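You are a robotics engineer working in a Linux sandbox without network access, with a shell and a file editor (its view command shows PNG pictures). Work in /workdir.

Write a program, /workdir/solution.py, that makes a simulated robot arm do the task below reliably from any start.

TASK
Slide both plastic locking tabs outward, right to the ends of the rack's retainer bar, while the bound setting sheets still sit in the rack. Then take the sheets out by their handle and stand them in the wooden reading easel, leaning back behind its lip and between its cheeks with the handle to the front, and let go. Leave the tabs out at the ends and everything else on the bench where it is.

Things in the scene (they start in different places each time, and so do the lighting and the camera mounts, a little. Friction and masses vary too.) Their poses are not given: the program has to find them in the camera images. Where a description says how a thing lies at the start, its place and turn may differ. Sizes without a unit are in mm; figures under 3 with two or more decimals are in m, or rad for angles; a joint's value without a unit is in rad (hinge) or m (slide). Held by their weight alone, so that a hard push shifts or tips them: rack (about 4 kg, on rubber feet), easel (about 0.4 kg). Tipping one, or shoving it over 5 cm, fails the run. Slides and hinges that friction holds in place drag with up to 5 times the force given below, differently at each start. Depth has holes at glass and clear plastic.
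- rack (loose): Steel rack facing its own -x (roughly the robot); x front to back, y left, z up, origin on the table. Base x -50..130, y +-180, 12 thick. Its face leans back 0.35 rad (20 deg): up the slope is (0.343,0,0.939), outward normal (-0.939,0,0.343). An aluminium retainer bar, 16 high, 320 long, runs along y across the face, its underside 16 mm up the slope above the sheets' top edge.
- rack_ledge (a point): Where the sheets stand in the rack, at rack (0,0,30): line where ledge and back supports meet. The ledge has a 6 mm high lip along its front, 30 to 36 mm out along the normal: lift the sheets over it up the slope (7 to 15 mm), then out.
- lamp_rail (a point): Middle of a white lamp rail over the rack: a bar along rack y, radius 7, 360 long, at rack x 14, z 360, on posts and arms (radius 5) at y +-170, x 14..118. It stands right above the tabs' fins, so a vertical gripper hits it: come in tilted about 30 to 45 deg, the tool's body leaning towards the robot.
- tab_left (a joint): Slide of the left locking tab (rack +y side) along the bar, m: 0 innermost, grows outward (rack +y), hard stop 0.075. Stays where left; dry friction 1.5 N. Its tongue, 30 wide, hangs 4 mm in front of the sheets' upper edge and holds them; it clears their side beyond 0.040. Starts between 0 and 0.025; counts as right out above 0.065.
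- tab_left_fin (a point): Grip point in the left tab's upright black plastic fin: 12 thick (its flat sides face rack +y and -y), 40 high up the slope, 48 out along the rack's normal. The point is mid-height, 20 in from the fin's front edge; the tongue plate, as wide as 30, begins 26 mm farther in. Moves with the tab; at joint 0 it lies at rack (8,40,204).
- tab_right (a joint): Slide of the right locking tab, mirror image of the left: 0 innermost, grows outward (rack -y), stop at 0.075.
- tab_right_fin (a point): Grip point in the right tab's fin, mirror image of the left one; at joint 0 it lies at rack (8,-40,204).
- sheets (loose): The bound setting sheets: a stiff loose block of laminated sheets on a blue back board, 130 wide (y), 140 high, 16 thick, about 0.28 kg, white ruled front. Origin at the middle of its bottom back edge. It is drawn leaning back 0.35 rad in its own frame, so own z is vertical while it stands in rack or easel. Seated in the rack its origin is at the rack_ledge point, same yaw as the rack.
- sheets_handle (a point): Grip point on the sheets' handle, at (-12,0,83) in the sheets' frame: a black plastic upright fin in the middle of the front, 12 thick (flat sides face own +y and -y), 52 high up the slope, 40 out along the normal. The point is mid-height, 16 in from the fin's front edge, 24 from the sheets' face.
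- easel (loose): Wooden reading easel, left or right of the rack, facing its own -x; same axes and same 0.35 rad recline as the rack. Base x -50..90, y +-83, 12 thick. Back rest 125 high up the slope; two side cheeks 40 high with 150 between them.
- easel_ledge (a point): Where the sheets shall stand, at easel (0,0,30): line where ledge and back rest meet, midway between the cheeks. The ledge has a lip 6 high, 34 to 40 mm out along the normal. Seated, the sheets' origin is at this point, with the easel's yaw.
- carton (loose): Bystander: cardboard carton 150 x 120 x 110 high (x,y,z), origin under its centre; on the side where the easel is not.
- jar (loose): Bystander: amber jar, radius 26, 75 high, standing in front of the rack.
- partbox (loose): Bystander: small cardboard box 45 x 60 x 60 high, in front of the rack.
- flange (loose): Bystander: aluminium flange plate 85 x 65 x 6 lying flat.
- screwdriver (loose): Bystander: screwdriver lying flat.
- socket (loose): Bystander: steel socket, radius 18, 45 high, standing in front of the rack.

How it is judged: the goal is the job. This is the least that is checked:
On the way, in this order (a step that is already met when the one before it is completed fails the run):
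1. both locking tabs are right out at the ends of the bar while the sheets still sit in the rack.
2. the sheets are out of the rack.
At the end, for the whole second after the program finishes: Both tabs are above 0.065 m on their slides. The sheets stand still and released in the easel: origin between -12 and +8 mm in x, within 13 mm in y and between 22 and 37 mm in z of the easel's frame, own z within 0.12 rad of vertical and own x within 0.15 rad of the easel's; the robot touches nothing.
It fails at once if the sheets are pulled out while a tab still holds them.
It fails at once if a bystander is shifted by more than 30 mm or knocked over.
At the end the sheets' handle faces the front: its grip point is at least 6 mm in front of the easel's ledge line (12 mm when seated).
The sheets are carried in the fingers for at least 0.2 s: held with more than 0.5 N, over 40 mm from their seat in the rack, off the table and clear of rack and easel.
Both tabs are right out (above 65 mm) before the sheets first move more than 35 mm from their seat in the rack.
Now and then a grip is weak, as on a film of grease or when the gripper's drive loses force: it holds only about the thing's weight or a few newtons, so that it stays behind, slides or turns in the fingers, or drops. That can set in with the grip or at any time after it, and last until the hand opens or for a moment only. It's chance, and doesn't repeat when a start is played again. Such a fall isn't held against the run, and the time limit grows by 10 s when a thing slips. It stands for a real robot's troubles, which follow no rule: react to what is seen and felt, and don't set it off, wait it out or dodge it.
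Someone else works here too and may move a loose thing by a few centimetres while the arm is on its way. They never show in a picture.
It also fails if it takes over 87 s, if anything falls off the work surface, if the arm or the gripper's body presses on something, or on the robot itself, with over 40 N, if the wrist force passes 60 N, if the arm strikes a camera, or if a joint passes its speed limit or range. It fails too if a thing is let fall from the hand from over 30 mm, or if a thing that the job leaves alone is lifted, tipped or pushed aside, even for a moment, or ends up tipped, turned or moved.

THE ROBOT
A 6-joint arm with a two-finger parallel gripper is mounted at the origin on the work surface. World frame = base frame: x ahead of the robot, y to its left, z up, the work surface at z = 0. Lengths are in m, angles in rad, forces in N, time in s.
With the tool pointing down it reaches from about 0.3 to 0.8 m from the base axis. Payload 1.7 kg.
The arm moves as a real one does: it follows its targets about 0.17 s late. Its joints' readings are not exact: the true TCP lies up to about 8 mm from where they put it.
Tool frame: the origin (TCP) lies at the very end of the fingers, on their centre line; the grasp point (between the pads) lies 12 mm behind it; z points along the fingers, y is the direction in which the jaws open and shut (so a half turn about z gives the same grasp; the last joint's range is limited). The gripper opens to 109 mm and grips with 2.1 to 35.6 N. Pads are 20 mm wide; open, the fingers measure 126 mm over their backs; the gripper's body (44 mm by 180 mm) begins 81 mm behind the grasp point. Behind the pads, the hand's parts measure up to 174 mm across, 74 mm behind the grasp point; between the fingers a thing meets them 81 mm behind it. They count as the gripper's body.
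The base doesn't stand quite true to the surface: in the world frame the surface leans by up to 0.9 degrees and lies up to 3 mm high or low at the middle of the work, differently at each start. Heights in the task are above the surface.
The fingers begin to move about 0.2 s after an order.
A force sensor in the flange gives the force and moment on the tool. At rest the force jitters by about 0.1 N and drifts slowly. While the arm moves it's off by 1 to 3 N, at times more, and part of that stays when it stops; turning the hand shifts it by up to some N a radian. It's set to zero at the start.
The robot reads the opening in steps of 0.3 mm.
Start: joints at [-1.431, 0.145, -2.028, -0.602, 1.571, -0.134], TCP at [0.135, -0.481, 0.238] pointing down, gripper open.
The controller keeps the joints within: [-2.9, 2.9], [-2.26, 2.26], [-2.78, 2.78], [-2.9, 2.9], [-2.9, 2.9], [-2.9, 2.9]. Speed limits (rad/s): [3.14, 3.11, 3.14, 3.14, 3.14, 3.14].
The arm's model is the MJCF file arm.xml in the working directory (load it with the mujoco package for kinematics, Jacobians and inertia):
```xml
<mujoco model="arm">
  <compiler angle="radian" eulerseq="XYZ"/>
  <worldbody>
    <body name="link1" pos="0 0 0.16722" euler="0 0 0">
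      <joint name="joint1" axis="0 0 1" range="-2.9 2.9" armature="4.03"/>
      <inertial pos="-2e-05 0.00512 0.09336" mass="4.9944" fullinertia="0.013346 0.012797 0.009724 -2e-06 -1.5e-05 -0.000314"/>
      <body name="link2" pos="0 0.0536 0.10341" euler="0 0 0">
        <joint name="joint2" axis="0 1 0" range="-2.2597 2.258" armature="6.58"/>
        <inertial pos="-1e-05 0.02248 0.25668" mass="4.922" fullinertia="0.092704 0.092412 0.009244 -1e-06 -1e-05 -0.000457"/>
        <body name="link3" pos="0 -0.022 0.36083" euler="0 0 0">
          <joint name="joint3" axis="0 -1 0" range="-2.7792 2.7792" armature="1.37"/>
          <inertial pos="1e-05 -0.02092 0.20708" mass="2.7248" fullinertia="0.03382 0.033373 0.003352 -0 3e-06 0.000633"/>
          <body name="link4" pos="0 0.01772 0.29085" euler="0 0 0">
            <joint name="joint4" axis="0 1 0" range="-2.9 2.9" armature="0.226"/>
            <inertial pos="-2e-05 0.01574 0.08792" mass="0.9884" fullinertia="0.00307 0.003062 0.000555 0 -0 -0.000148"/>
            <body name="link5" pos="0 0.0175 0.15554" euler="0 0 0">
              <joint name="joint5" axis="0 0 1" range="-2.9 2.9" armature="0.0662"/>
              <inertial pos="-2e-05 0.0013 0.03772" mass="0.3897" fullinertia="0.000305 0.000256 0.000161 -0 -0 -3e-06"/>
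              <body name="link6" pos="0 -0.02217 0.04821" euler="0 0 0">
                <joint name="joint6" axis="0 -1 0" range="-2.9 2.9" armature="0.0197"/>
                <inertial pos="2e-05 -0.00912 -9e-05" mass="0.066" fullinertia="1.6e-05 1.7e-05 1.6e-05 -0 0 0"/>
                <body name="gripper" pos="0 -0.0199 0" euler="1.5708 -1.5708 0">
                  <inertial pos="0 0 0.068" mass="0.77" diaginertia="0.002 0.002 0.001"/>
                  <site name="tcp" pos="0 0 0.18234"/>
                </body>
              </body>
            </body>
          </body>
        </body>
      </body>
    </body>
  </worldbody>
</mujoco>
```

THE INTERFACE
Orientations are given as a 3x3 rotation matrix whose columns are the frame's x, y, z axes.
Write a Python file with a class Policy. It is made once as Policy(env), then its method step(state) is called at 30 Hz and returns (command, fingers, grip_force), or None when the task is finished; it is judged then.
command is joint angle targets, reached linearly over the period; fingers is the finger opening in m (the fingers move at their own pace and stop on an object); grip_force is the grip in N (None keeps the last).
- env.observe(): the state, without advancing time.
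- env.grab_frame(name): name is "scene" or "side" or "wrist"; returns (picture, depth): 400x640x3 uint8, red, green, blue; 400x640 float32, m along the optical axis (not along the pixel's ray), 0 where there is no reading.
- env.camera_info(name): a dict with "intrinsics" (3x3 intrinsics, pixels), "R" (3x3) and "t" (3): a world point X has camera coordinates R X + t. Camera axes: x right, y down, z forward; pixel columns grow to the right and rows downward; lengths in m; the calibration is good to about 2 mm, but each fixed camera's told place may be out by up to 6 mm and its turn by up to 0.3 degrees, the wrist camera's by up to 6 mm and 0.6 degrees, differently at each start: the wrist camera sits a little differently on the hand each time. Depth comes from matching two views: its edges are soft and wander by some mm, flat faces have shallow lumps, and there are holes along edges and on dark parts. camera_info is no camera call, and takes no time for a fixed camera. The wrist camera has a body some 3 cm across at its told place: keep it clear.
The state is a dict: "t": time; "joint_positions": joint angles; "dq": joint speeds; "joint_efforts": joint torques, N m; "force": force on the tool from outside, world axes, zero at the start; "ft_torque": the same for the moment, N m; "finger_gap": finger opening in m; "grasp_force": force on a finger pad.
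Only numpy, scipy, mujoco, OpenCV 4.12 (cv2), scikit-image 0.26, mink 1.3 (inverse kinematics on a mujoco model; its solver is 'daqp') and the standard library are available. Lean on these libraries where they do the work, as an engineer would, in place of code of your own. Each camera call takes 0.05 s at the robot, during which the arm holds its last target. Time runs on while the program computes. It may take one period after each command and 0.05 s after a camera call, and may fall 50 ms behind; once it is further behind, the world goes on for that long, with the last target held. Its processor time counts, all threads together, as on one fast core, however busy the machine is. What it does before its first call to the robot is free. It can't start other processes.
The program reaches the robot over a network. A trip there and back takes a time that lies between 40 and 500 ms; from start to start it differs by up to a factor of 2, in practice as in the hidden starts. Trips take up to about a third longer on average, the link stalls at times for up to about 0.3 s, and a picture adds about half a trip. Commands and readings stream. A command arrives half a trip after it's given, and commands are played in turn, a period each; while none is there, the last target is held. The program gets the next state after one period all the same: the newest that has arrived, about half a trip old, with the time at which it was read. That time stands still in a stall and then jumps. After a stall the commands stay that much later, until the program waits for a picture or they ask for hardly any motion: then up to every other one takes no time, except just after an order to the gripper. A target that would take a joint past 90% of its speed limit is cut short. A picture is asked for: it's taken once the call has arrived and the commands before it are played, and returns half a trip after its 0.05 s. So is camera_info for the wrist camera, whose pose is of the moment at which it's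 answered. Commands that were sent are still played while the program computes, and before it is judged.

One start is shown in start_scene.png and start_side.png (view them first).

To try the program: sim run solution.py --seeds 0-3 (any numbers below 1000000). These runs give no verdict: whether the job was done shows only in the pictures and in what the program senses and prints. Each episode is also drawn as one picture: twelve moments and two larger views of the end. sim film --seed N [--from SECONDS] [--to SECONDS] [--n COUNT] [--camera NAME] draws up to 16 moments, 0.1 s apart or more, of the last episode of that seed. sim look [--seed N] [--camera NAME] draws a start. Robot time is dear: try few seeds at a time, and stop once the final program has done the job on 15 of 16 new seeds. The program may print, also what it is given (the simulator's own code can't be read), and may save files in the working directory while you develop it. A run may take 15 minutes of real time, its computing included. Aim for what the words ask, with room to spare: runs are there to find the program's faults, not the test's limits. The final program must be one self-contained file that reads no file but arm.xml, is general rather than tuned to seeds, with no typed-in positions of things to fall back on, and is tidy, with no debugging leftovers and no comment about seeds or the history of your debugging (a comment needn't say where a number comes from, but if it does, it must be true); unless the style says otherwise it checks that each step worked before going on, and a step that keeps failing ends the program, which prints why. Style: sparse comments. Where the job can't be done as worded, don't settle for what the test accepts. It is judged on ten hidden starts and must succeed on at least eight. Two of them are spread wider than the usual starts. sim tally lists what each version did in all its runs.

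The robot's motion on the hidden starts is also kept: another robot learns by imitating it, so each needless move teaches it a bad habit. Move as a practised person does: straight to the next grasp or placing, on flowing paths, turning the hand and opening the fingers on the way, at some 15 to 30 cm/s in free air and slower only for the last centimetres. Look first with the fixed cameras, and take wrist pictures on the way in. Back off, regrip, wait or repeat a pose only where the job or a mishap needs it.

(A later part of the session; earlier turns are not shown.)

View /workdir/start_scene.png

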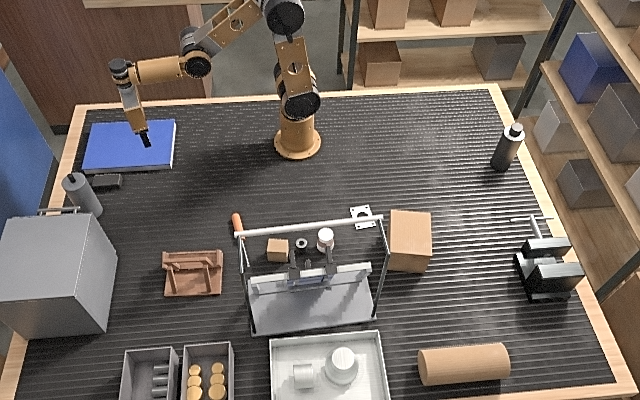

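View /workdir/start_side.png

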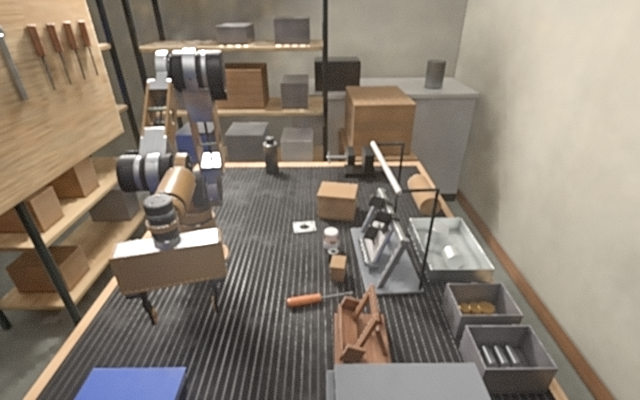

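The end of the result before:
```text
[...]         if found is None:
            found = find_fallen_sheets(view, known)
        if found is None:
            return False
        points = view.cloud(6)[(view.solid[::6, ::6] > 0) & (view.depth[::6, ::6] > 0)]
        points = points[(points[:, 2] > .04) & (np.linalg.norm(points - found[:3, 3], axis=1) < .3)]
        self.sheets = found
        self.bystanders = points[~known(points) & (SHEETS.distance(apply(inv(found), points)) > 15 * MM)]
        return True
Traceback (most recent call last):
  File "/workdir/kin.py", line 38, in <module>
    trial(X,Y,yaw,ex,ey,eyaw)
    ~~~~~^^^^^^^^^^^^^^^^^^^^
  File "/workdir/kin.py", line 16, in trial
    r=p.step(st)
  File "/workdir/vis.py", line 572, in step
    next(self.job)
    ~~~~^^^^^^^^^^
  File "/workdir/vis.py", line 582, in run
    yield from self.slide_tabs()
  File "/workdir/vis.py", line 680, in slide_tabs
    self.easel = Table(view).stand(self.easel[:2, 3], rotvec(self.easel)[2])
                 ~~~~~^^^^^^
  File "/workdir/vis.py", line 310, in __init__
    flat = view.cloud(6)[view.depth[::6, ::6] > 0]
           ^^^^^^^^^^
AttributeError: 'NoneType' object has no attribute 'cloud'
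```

```bash
cd /workdir; sim run solution.py --seeds 100-107
```

```text
seed 100: ran (19.62 s, 0.45 s of it while the program computed)
  peaks (forces smoothed over 0.04 s; joint_speed as a share of its limit): {'wrist_N': 16.79, 'joint_speed': 0.37}
  printed:
    Done: tabs out at [74. 76.] mm, sheets at easel [-1. -1. 30.] mm
seed 101: ran (19.64 s, 0.4 s of it while the program computed)
  peaks (forces smoothed over 0.04 s; joint_speed as a share of its limit): {'wrist_N': 11.44, 'joint_speed': 0.28}
  printed:
    Done: tabs out at [74. 75.] mm, sheets at easel [-1. -0. 29.] mm
seed 102: ran (19.65 s, 0.42 s of it while the program computed)
  peaks (forces smoothed over 0.04 s; joint_speed as a share of its limit): {'wrist_N': 11.75, 'joint_speed': 0.51}; upsets: ['easel was moved 26 mm at 14.0 s']
  printed:
    Done: tabs out at [75. 75.] mm, sheets at easel [-0.  1. 30.] mm
seed 103: ran (19.53 s, 0.43 s of it while the program computed)
  peaks (forces smoothed over 0.04 s; joint_speed as a share of its limit): {'wrist_N': 11.7, 'joint_speed': 0.53}; upsets: ['easel was moved 18 mm at 13.7 s']
  printed:
    Done: tabs out at [75. 73.] mm, sheets at easel [-1.  1. 30.] mm
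seed 104: ran (19.6 s, 0.38 s of it while the program computed)
  peaks (forces smoothed over 0.04 s; joint_speed as a share of its limit): {'wrist_N': 13.41, 'joint_speed': 0.44}
  printed:
    Done: tabs out at [75. 75.] mm, sheets at easel [-0. -1. 29.] mm
seed 105: ran (18.72 s, 0.43 s of it while the program computed)
  peaks (forces smoothed over 0.04 s; joint_speed as a share of its limit): {'wrist_N': 12.72, 'joint_speed': 0.46}; upsets: ['easel was moved 29 mm at 13.5 s']
  printed:
    Done: tabs out at [74. 75.] mm, sheets at easel [ 1.  2. 29.] mm
seed 106: ran (19.0 s, 0.43 s of it while the program computed)
  peaks (forces smoothed over 0.04 s; joint_speed as a share of its limit): {'wrist_N': 12.29, 'joint_speed': 0.28}
  printed:
    Done: tabs out at [75. 75.] mm, sheets at easel [ 0. -0. 29.] mm
seed 107: ran (18.54 s, 0.38 s of it while the program computed)
  peaks (forces smoothed over 0.04 s; joint_speed as a share of its limit): {'wrist_N': 16.01, 'joint_speed': 0.34}
  printed:
    Done: tabs out at [75. 76.] mm, sheets at easel [ 0.  1. 30.] mm
seed 100 drawn, picture: /workdir/pics/film_49_100.png
seed 101 drawn, picture: /workdir/pics/film_49_101.png
seed 102 drawn, picture: /workdir/pics/film_49_102.png
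seed 103 drawn, picture: /workdir/pics/film_49_103.png
seed 104 drawn, picture: /workdir/pics/film_49_104.png
seed 105 drawn, picture: /workdir/pics/film_49_105.png
seed 106 drawn, picture: /workdir/pics/film_49_106.png
seed 107 drawn, picture: /workdir/pics/film_49_107.png
8 run
```

```bash
cd /workdir; sim run solution.py --seeds 108-115 | grep -v drawn; python -c "
import cv2,glob,numpy as np
fs=sorted(glob.glob('pics/film_*_1[01][0-9].png'),key=lambda f:f[-7:]); ims=[cv2.resize(cv2.imread(f)[675:],(640,240),interpolation=cv2.INTER_AREA) for f in fs]
while len(ims)%3: ims.append(ims[0]*0)
cv2.imwrite('pics/z.png',np.vstack([np.hstack(ims[i:i+3]) for i in range(0,len(ims),3)]))"
```

View /workdir/pics/z.png

```text
seed 108: ran (18.92 s, 0.37 s of it while the program computed)
  peaks (forces smoothed over 0.04 s; joint_speed as a share of its limit): {'wrist_N': 10.79, 'joint_speed': 0.44}; upsets: ['easel was moved 27 mm at 13.3 s']
  printed:
    Done: tabs out at [75. 76.] mm, sheets at easel [ 1.  1. 30.] mm
seed 109: ran (19.56 s, 0.57 s of it while the program computed)
  peaks (forces smoothed over 0.04 s; joint_speed as a share of its limit): {'wrist_N': 16.71, 'joint_speed': 0.44}
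  printed:
    Done: tabs out at [75. 74.] mm, sheets at easel [-0. -1. 29.] mm
seed 110: ran (19.91 s, 0.53 s of it while the program computed)
  peaks (forces smoothed over 0.04 s; joint_speed as a share of its limit): {'wrist_N': 12.63, 'joint_speed': 0.46}
  printed:
    Done: tabs out at [75. 75.] mm, sheets at easel [ 0. -2. 29.] mm
seed 111: ran (19.18 s, 0.46 s of it while the program computed)
  peaks (forces smoothed over 0.04 s; joint_speed as a share of its limit): {'wrist_N': 15.19, 'joint_speed': 0.45}
  printed:
    Done: tabs out at [75. 73.] mm, sheets at easel [ 0. -1. 29.] mm
seed 112: ran (19.02 s, 0.52 s of it while the program computed)
  peaks (forces smoothed over 0.04 s; joint_speed as a share of its limit): {'wrist_N': 14.87, 'joint_speed': 0.44}
  printed:
    Done: tabs out at [74. 75.] mm, sheets at easel [ 0.  0. 29.] mm
seed 113: ran (19.24 s, 0.41 s of it while the program computed)
  peaks (forces smoothed over 0.04 s; joint_speed as a share of its limit): {'wrist_N': 15.32, 'joint_speed': 0.36}
  printed:
    Done: tabs out at [75. 75.] mm, sheets at easel [ 0.  0. 30.] mm
seed 114: ran (18.88 s, 0.47 s of it while the program computed)
  peaks (forces smoothed over 0.04 s; joint_speed as a share of its limit): {'wrist_N': 9.39, 'joint_speed': 0.35}
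  printed:
    Done: tabs out at [75. 74.] mm, sheets at easel [ 0.  0. 29.] mm
seed 115: ran (19.47 s, 0.4 s of it while the program computed)
  peaks (forces smoothed over 0.04 s; joint_speed as a share of its limit): {'wrist_N': 12.65, 'joint_speed': 0.31}
  printed:
    Done: tabs out at [75. 75.] mm, sheets at easel [-0. -1. 29.] mm
8 run
```

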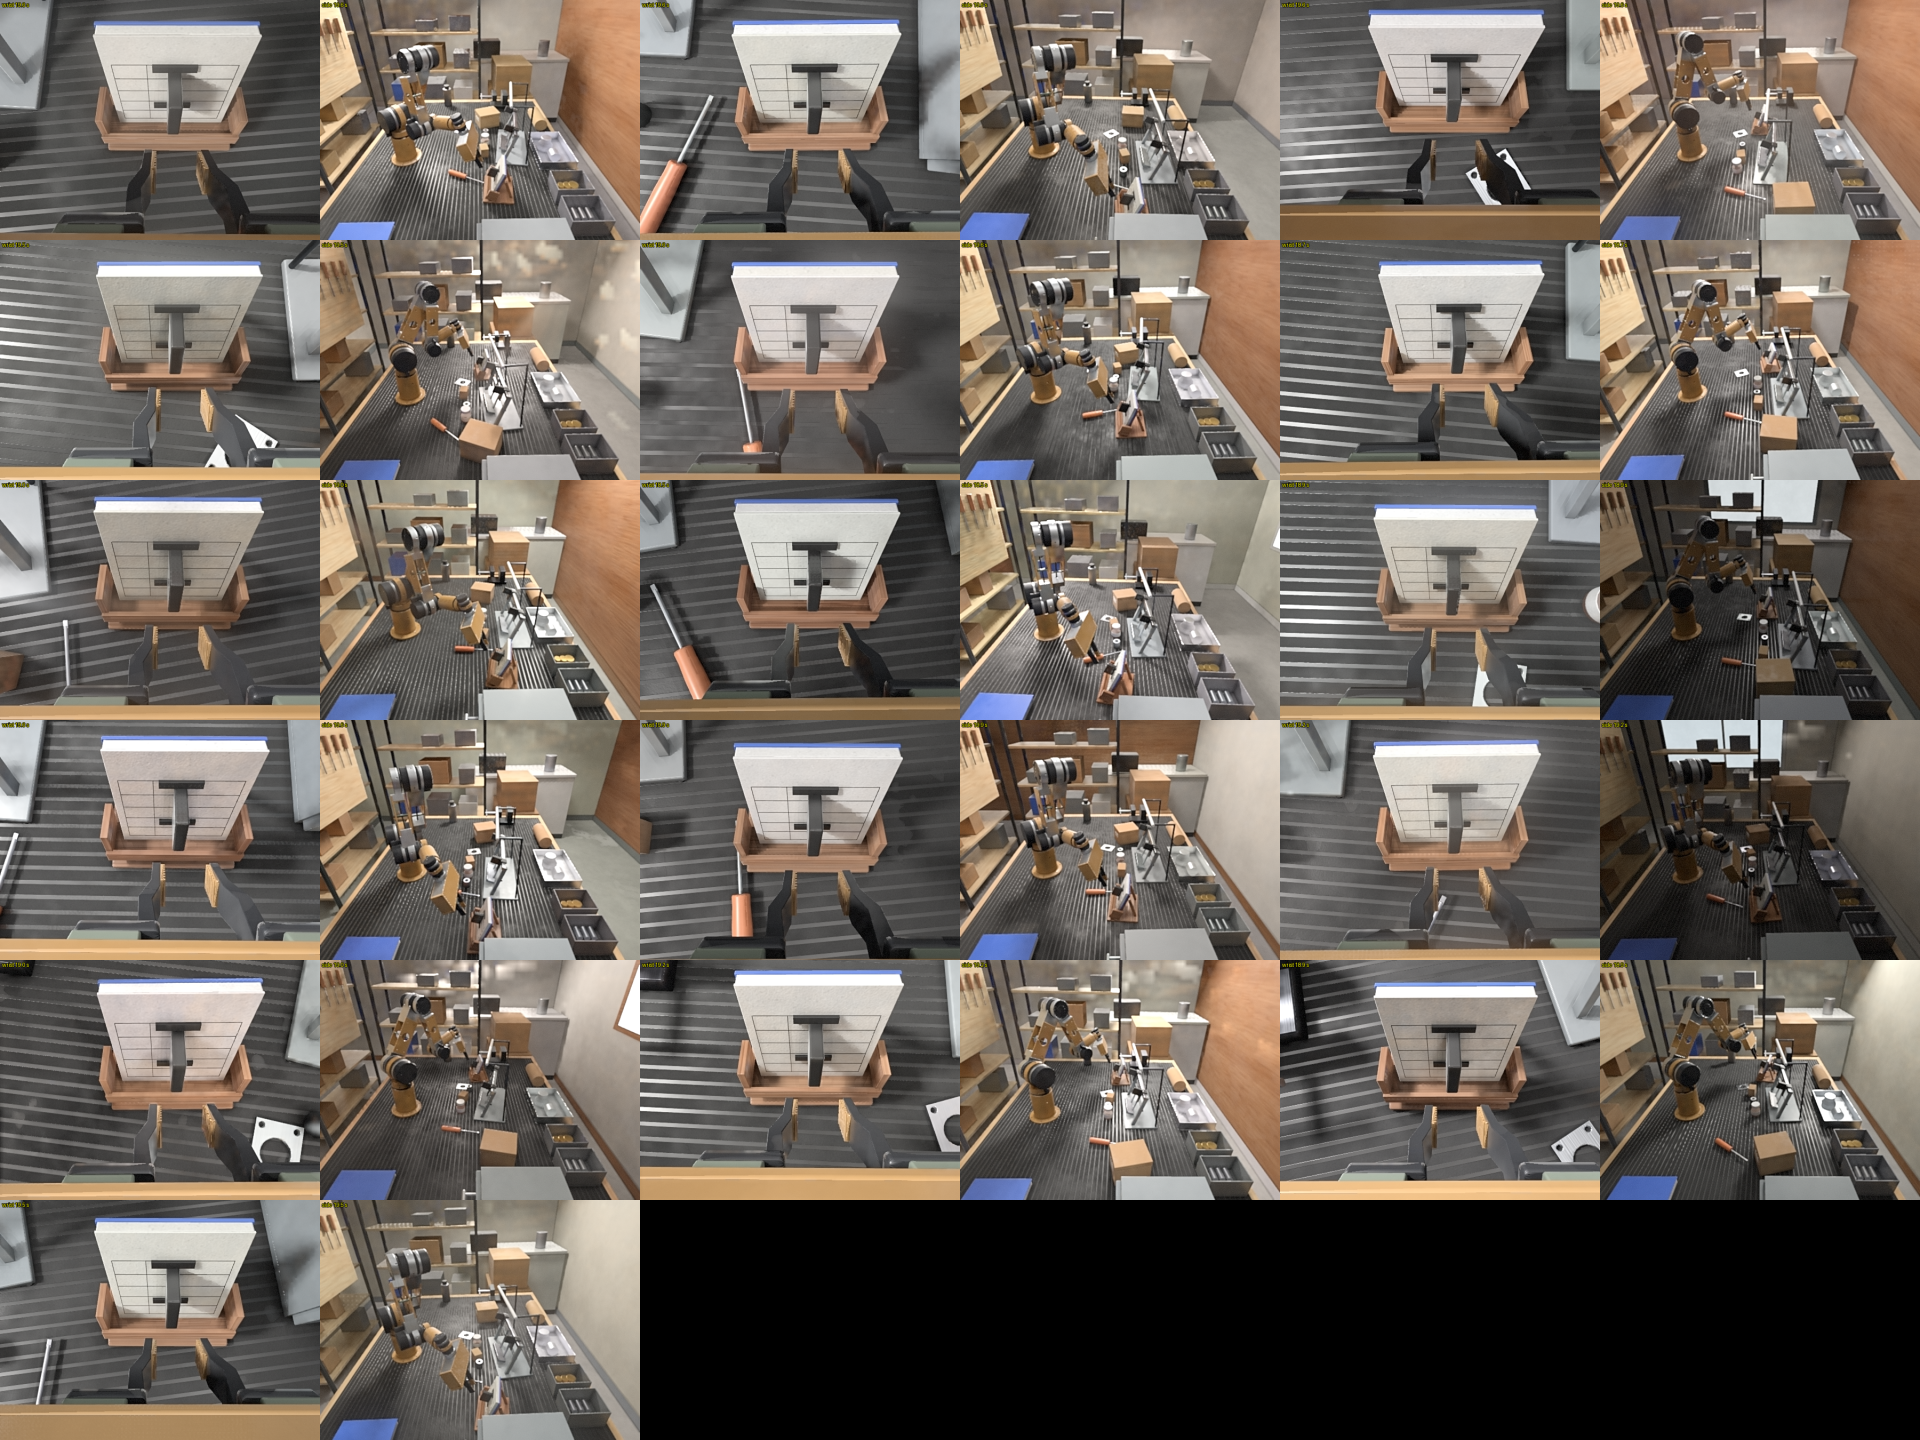

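```bash
cd /workdir; python -c "
import cv2,glob,numpy as np
fs=sorted(glob.glob('pics/film_*_1[01][0-9].png'),key=lambda f:f[-7:]); o=[]
for f in fs:
    a=cv2.imread(f); o.append(cv2.resize(np.vstack([a[85:175,50:250],a[535:625,950:1150]]),None,fx=2.4,fy=2.4,interpolation=cv2.INTER_CUBIC))
cv2.imwrite('pics/z.png',np.vstack([np.hstack(o[i:i+4]) for i in range(0,16,4)]))
import ast,re
s=open('solution.py').read(); t=ast.parse(s)
names={n.name for n in ast.walk(t) if isinstance(n,(ast.FunctionDef,ast.ClassDef))}|{a.name.split('.')[-1] for n in ast.walk(t) if isinstance(n,(ast.Import,ast.ImportFrom)) for a in n.names}|set(re.findall(r'\b[A-Z_]{3,}\b',s))
print('used once:',[n for n in names if len(re.findall(r'\b'+n+r'\b',s))<2])"; grep -n "#\|print(\|open(" solution.py; wc -l solution.py; sim tally; mkdir -p dev; mv src src_v1 data *.sh dev.py f[123].py hov.py explore.py grab.py k.py kin.py o.py u.py v.py vis.py vw.py tr.py dev/; rm -rf __pycache__; ls
```

View /workdir/pics/z.png

```text
used once: ['Policy', 'MORPH_OPEN', 'BORDER_REPLICATE', 'numpy', 'MORPH_CLOSE', 'INTER_LINEAR', 'TM_SQDIFF', 'CC_STAT_AREA']
57:# Face frames have x into the leaning face, y to the left and z up the slope.
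430:    # The black clip above the handle tells top from bottom.
478:    ELBOW, WRIST = -2.755, -2.65  # folded any further, the wrist comes close to the forearm
487:        # Where the arm is too cramped for a pose, the tool's tilt gives way first.
563:        self.held = None  # the sheets' pose in the tool frame while they are gripped
576:            print("Stopped:", reason)
589:                print("Mishap:", mishap)
593:                print(f"Done: tabs out at {np.round(self.tabs / MM)} mm, sheets at easel {np.round(place / MM)} mm")
597:    # Moving and looking
672:    # The tabs
686:                print("Mishap:", mishap)
705:        # The arm gives a little under the tab's drag, so aim just past the stop.
717:    # The sheets
828:        # The sheets may hide the easel: then look from closer by, or from beside it.
869:    # Mending mishaps
933 solution.py
versions 1-1: 12 runs
version 2, explore.py: 2 runs, on seeds 0-1; peak wrist force 0 N, highest fall 0 mm, largest shift of a thing to be left alone 0 mm
version 3, explore.py: 2 runs, on seeds 0-1; peak wrist force 3 N, highest fall 0 mm, largest shift of a thing to be left alone 0 mm
version 4, dev.py: 1 runs, on seeds 1; peak wrist force 7 N, highest fall 1 mm, largest shift of a thing to be left alone 0 mm
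version 5, dev.py: 8 runs, on seeds 2-9; peak wrist force 35 N, highest fall 0 mm, largest shift of a thing to be left alone 0 mm
version 6, hov.py: 4 runs, on seeds 6-9; peak wrist force 17 N, highest fall 0 mm, largest shift of a thing to be left alone 0 mm
version 7, dev.py: 4 runs, on seeds 2,7,9-10; peak wrist force 18 N, highest fall 0 mm, largest shift of a thing to be left alone 0 mm
version 8, f1.py: 1 runs, on seeds 11; peak wrist force 17 N, highest fall 1 mm, largest shift of a thing to be left alone 0 mm
version 9, f2.py: 2 runs, on seeds 12-13; peak wrist force 13 N, highest fall 37 mm, largest shift of a thing to be left alone 85 mm
version 10, f2.py: 2 runs, on seeds 12,14; peak wrist force 18 N, highest fall 95 mm, largest shift of a thing to be left alone 36 mm
version 11, f1.py: 2 runs, on seeds 15-16; peak wrist force 15 N, highest fall 70 mm, largest shift of a thing to be left alone 6 mm
version 12, f3.py: 1 runs, on seeds 17; peak wrist force 19 N, highest fall 0 mm, largest shift of a thing to be left alone 0 mm
version 13, solution.py as it stands: 16 runs, on seeds 100-115; peak wrist force 17 N, highest fall 0 mm, largest shift of a thing to be left alone 0 mm
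arm.xml
dev
pics
solution.py
start_scene.png
start_side.png
```

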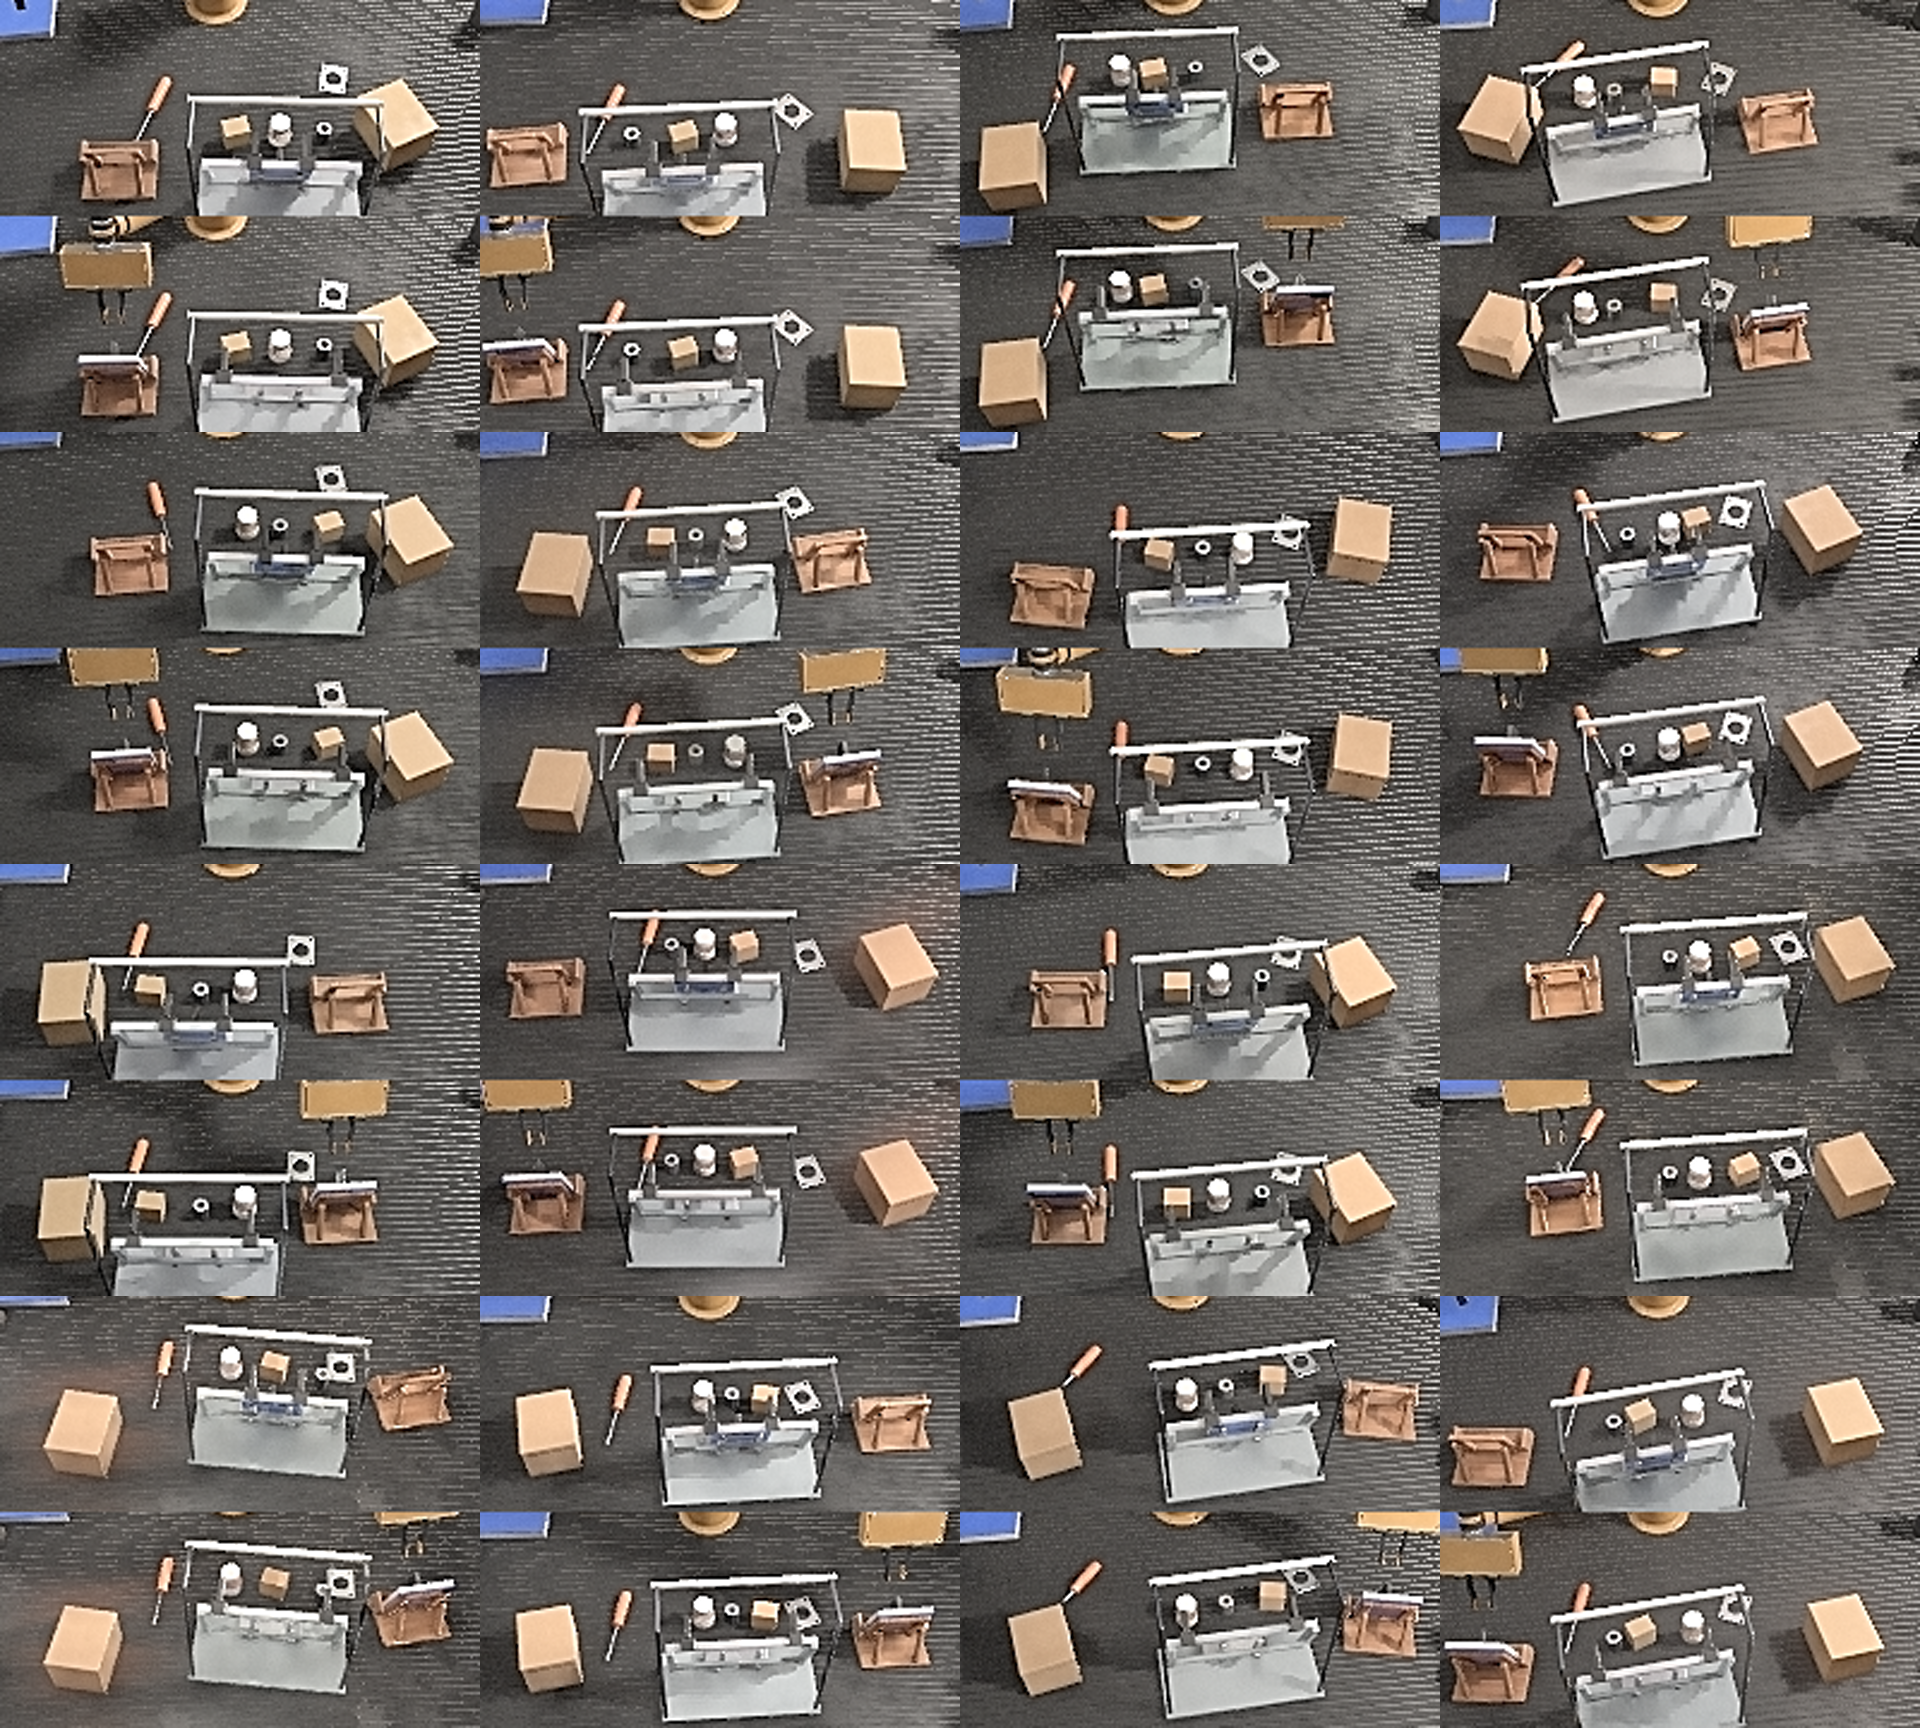

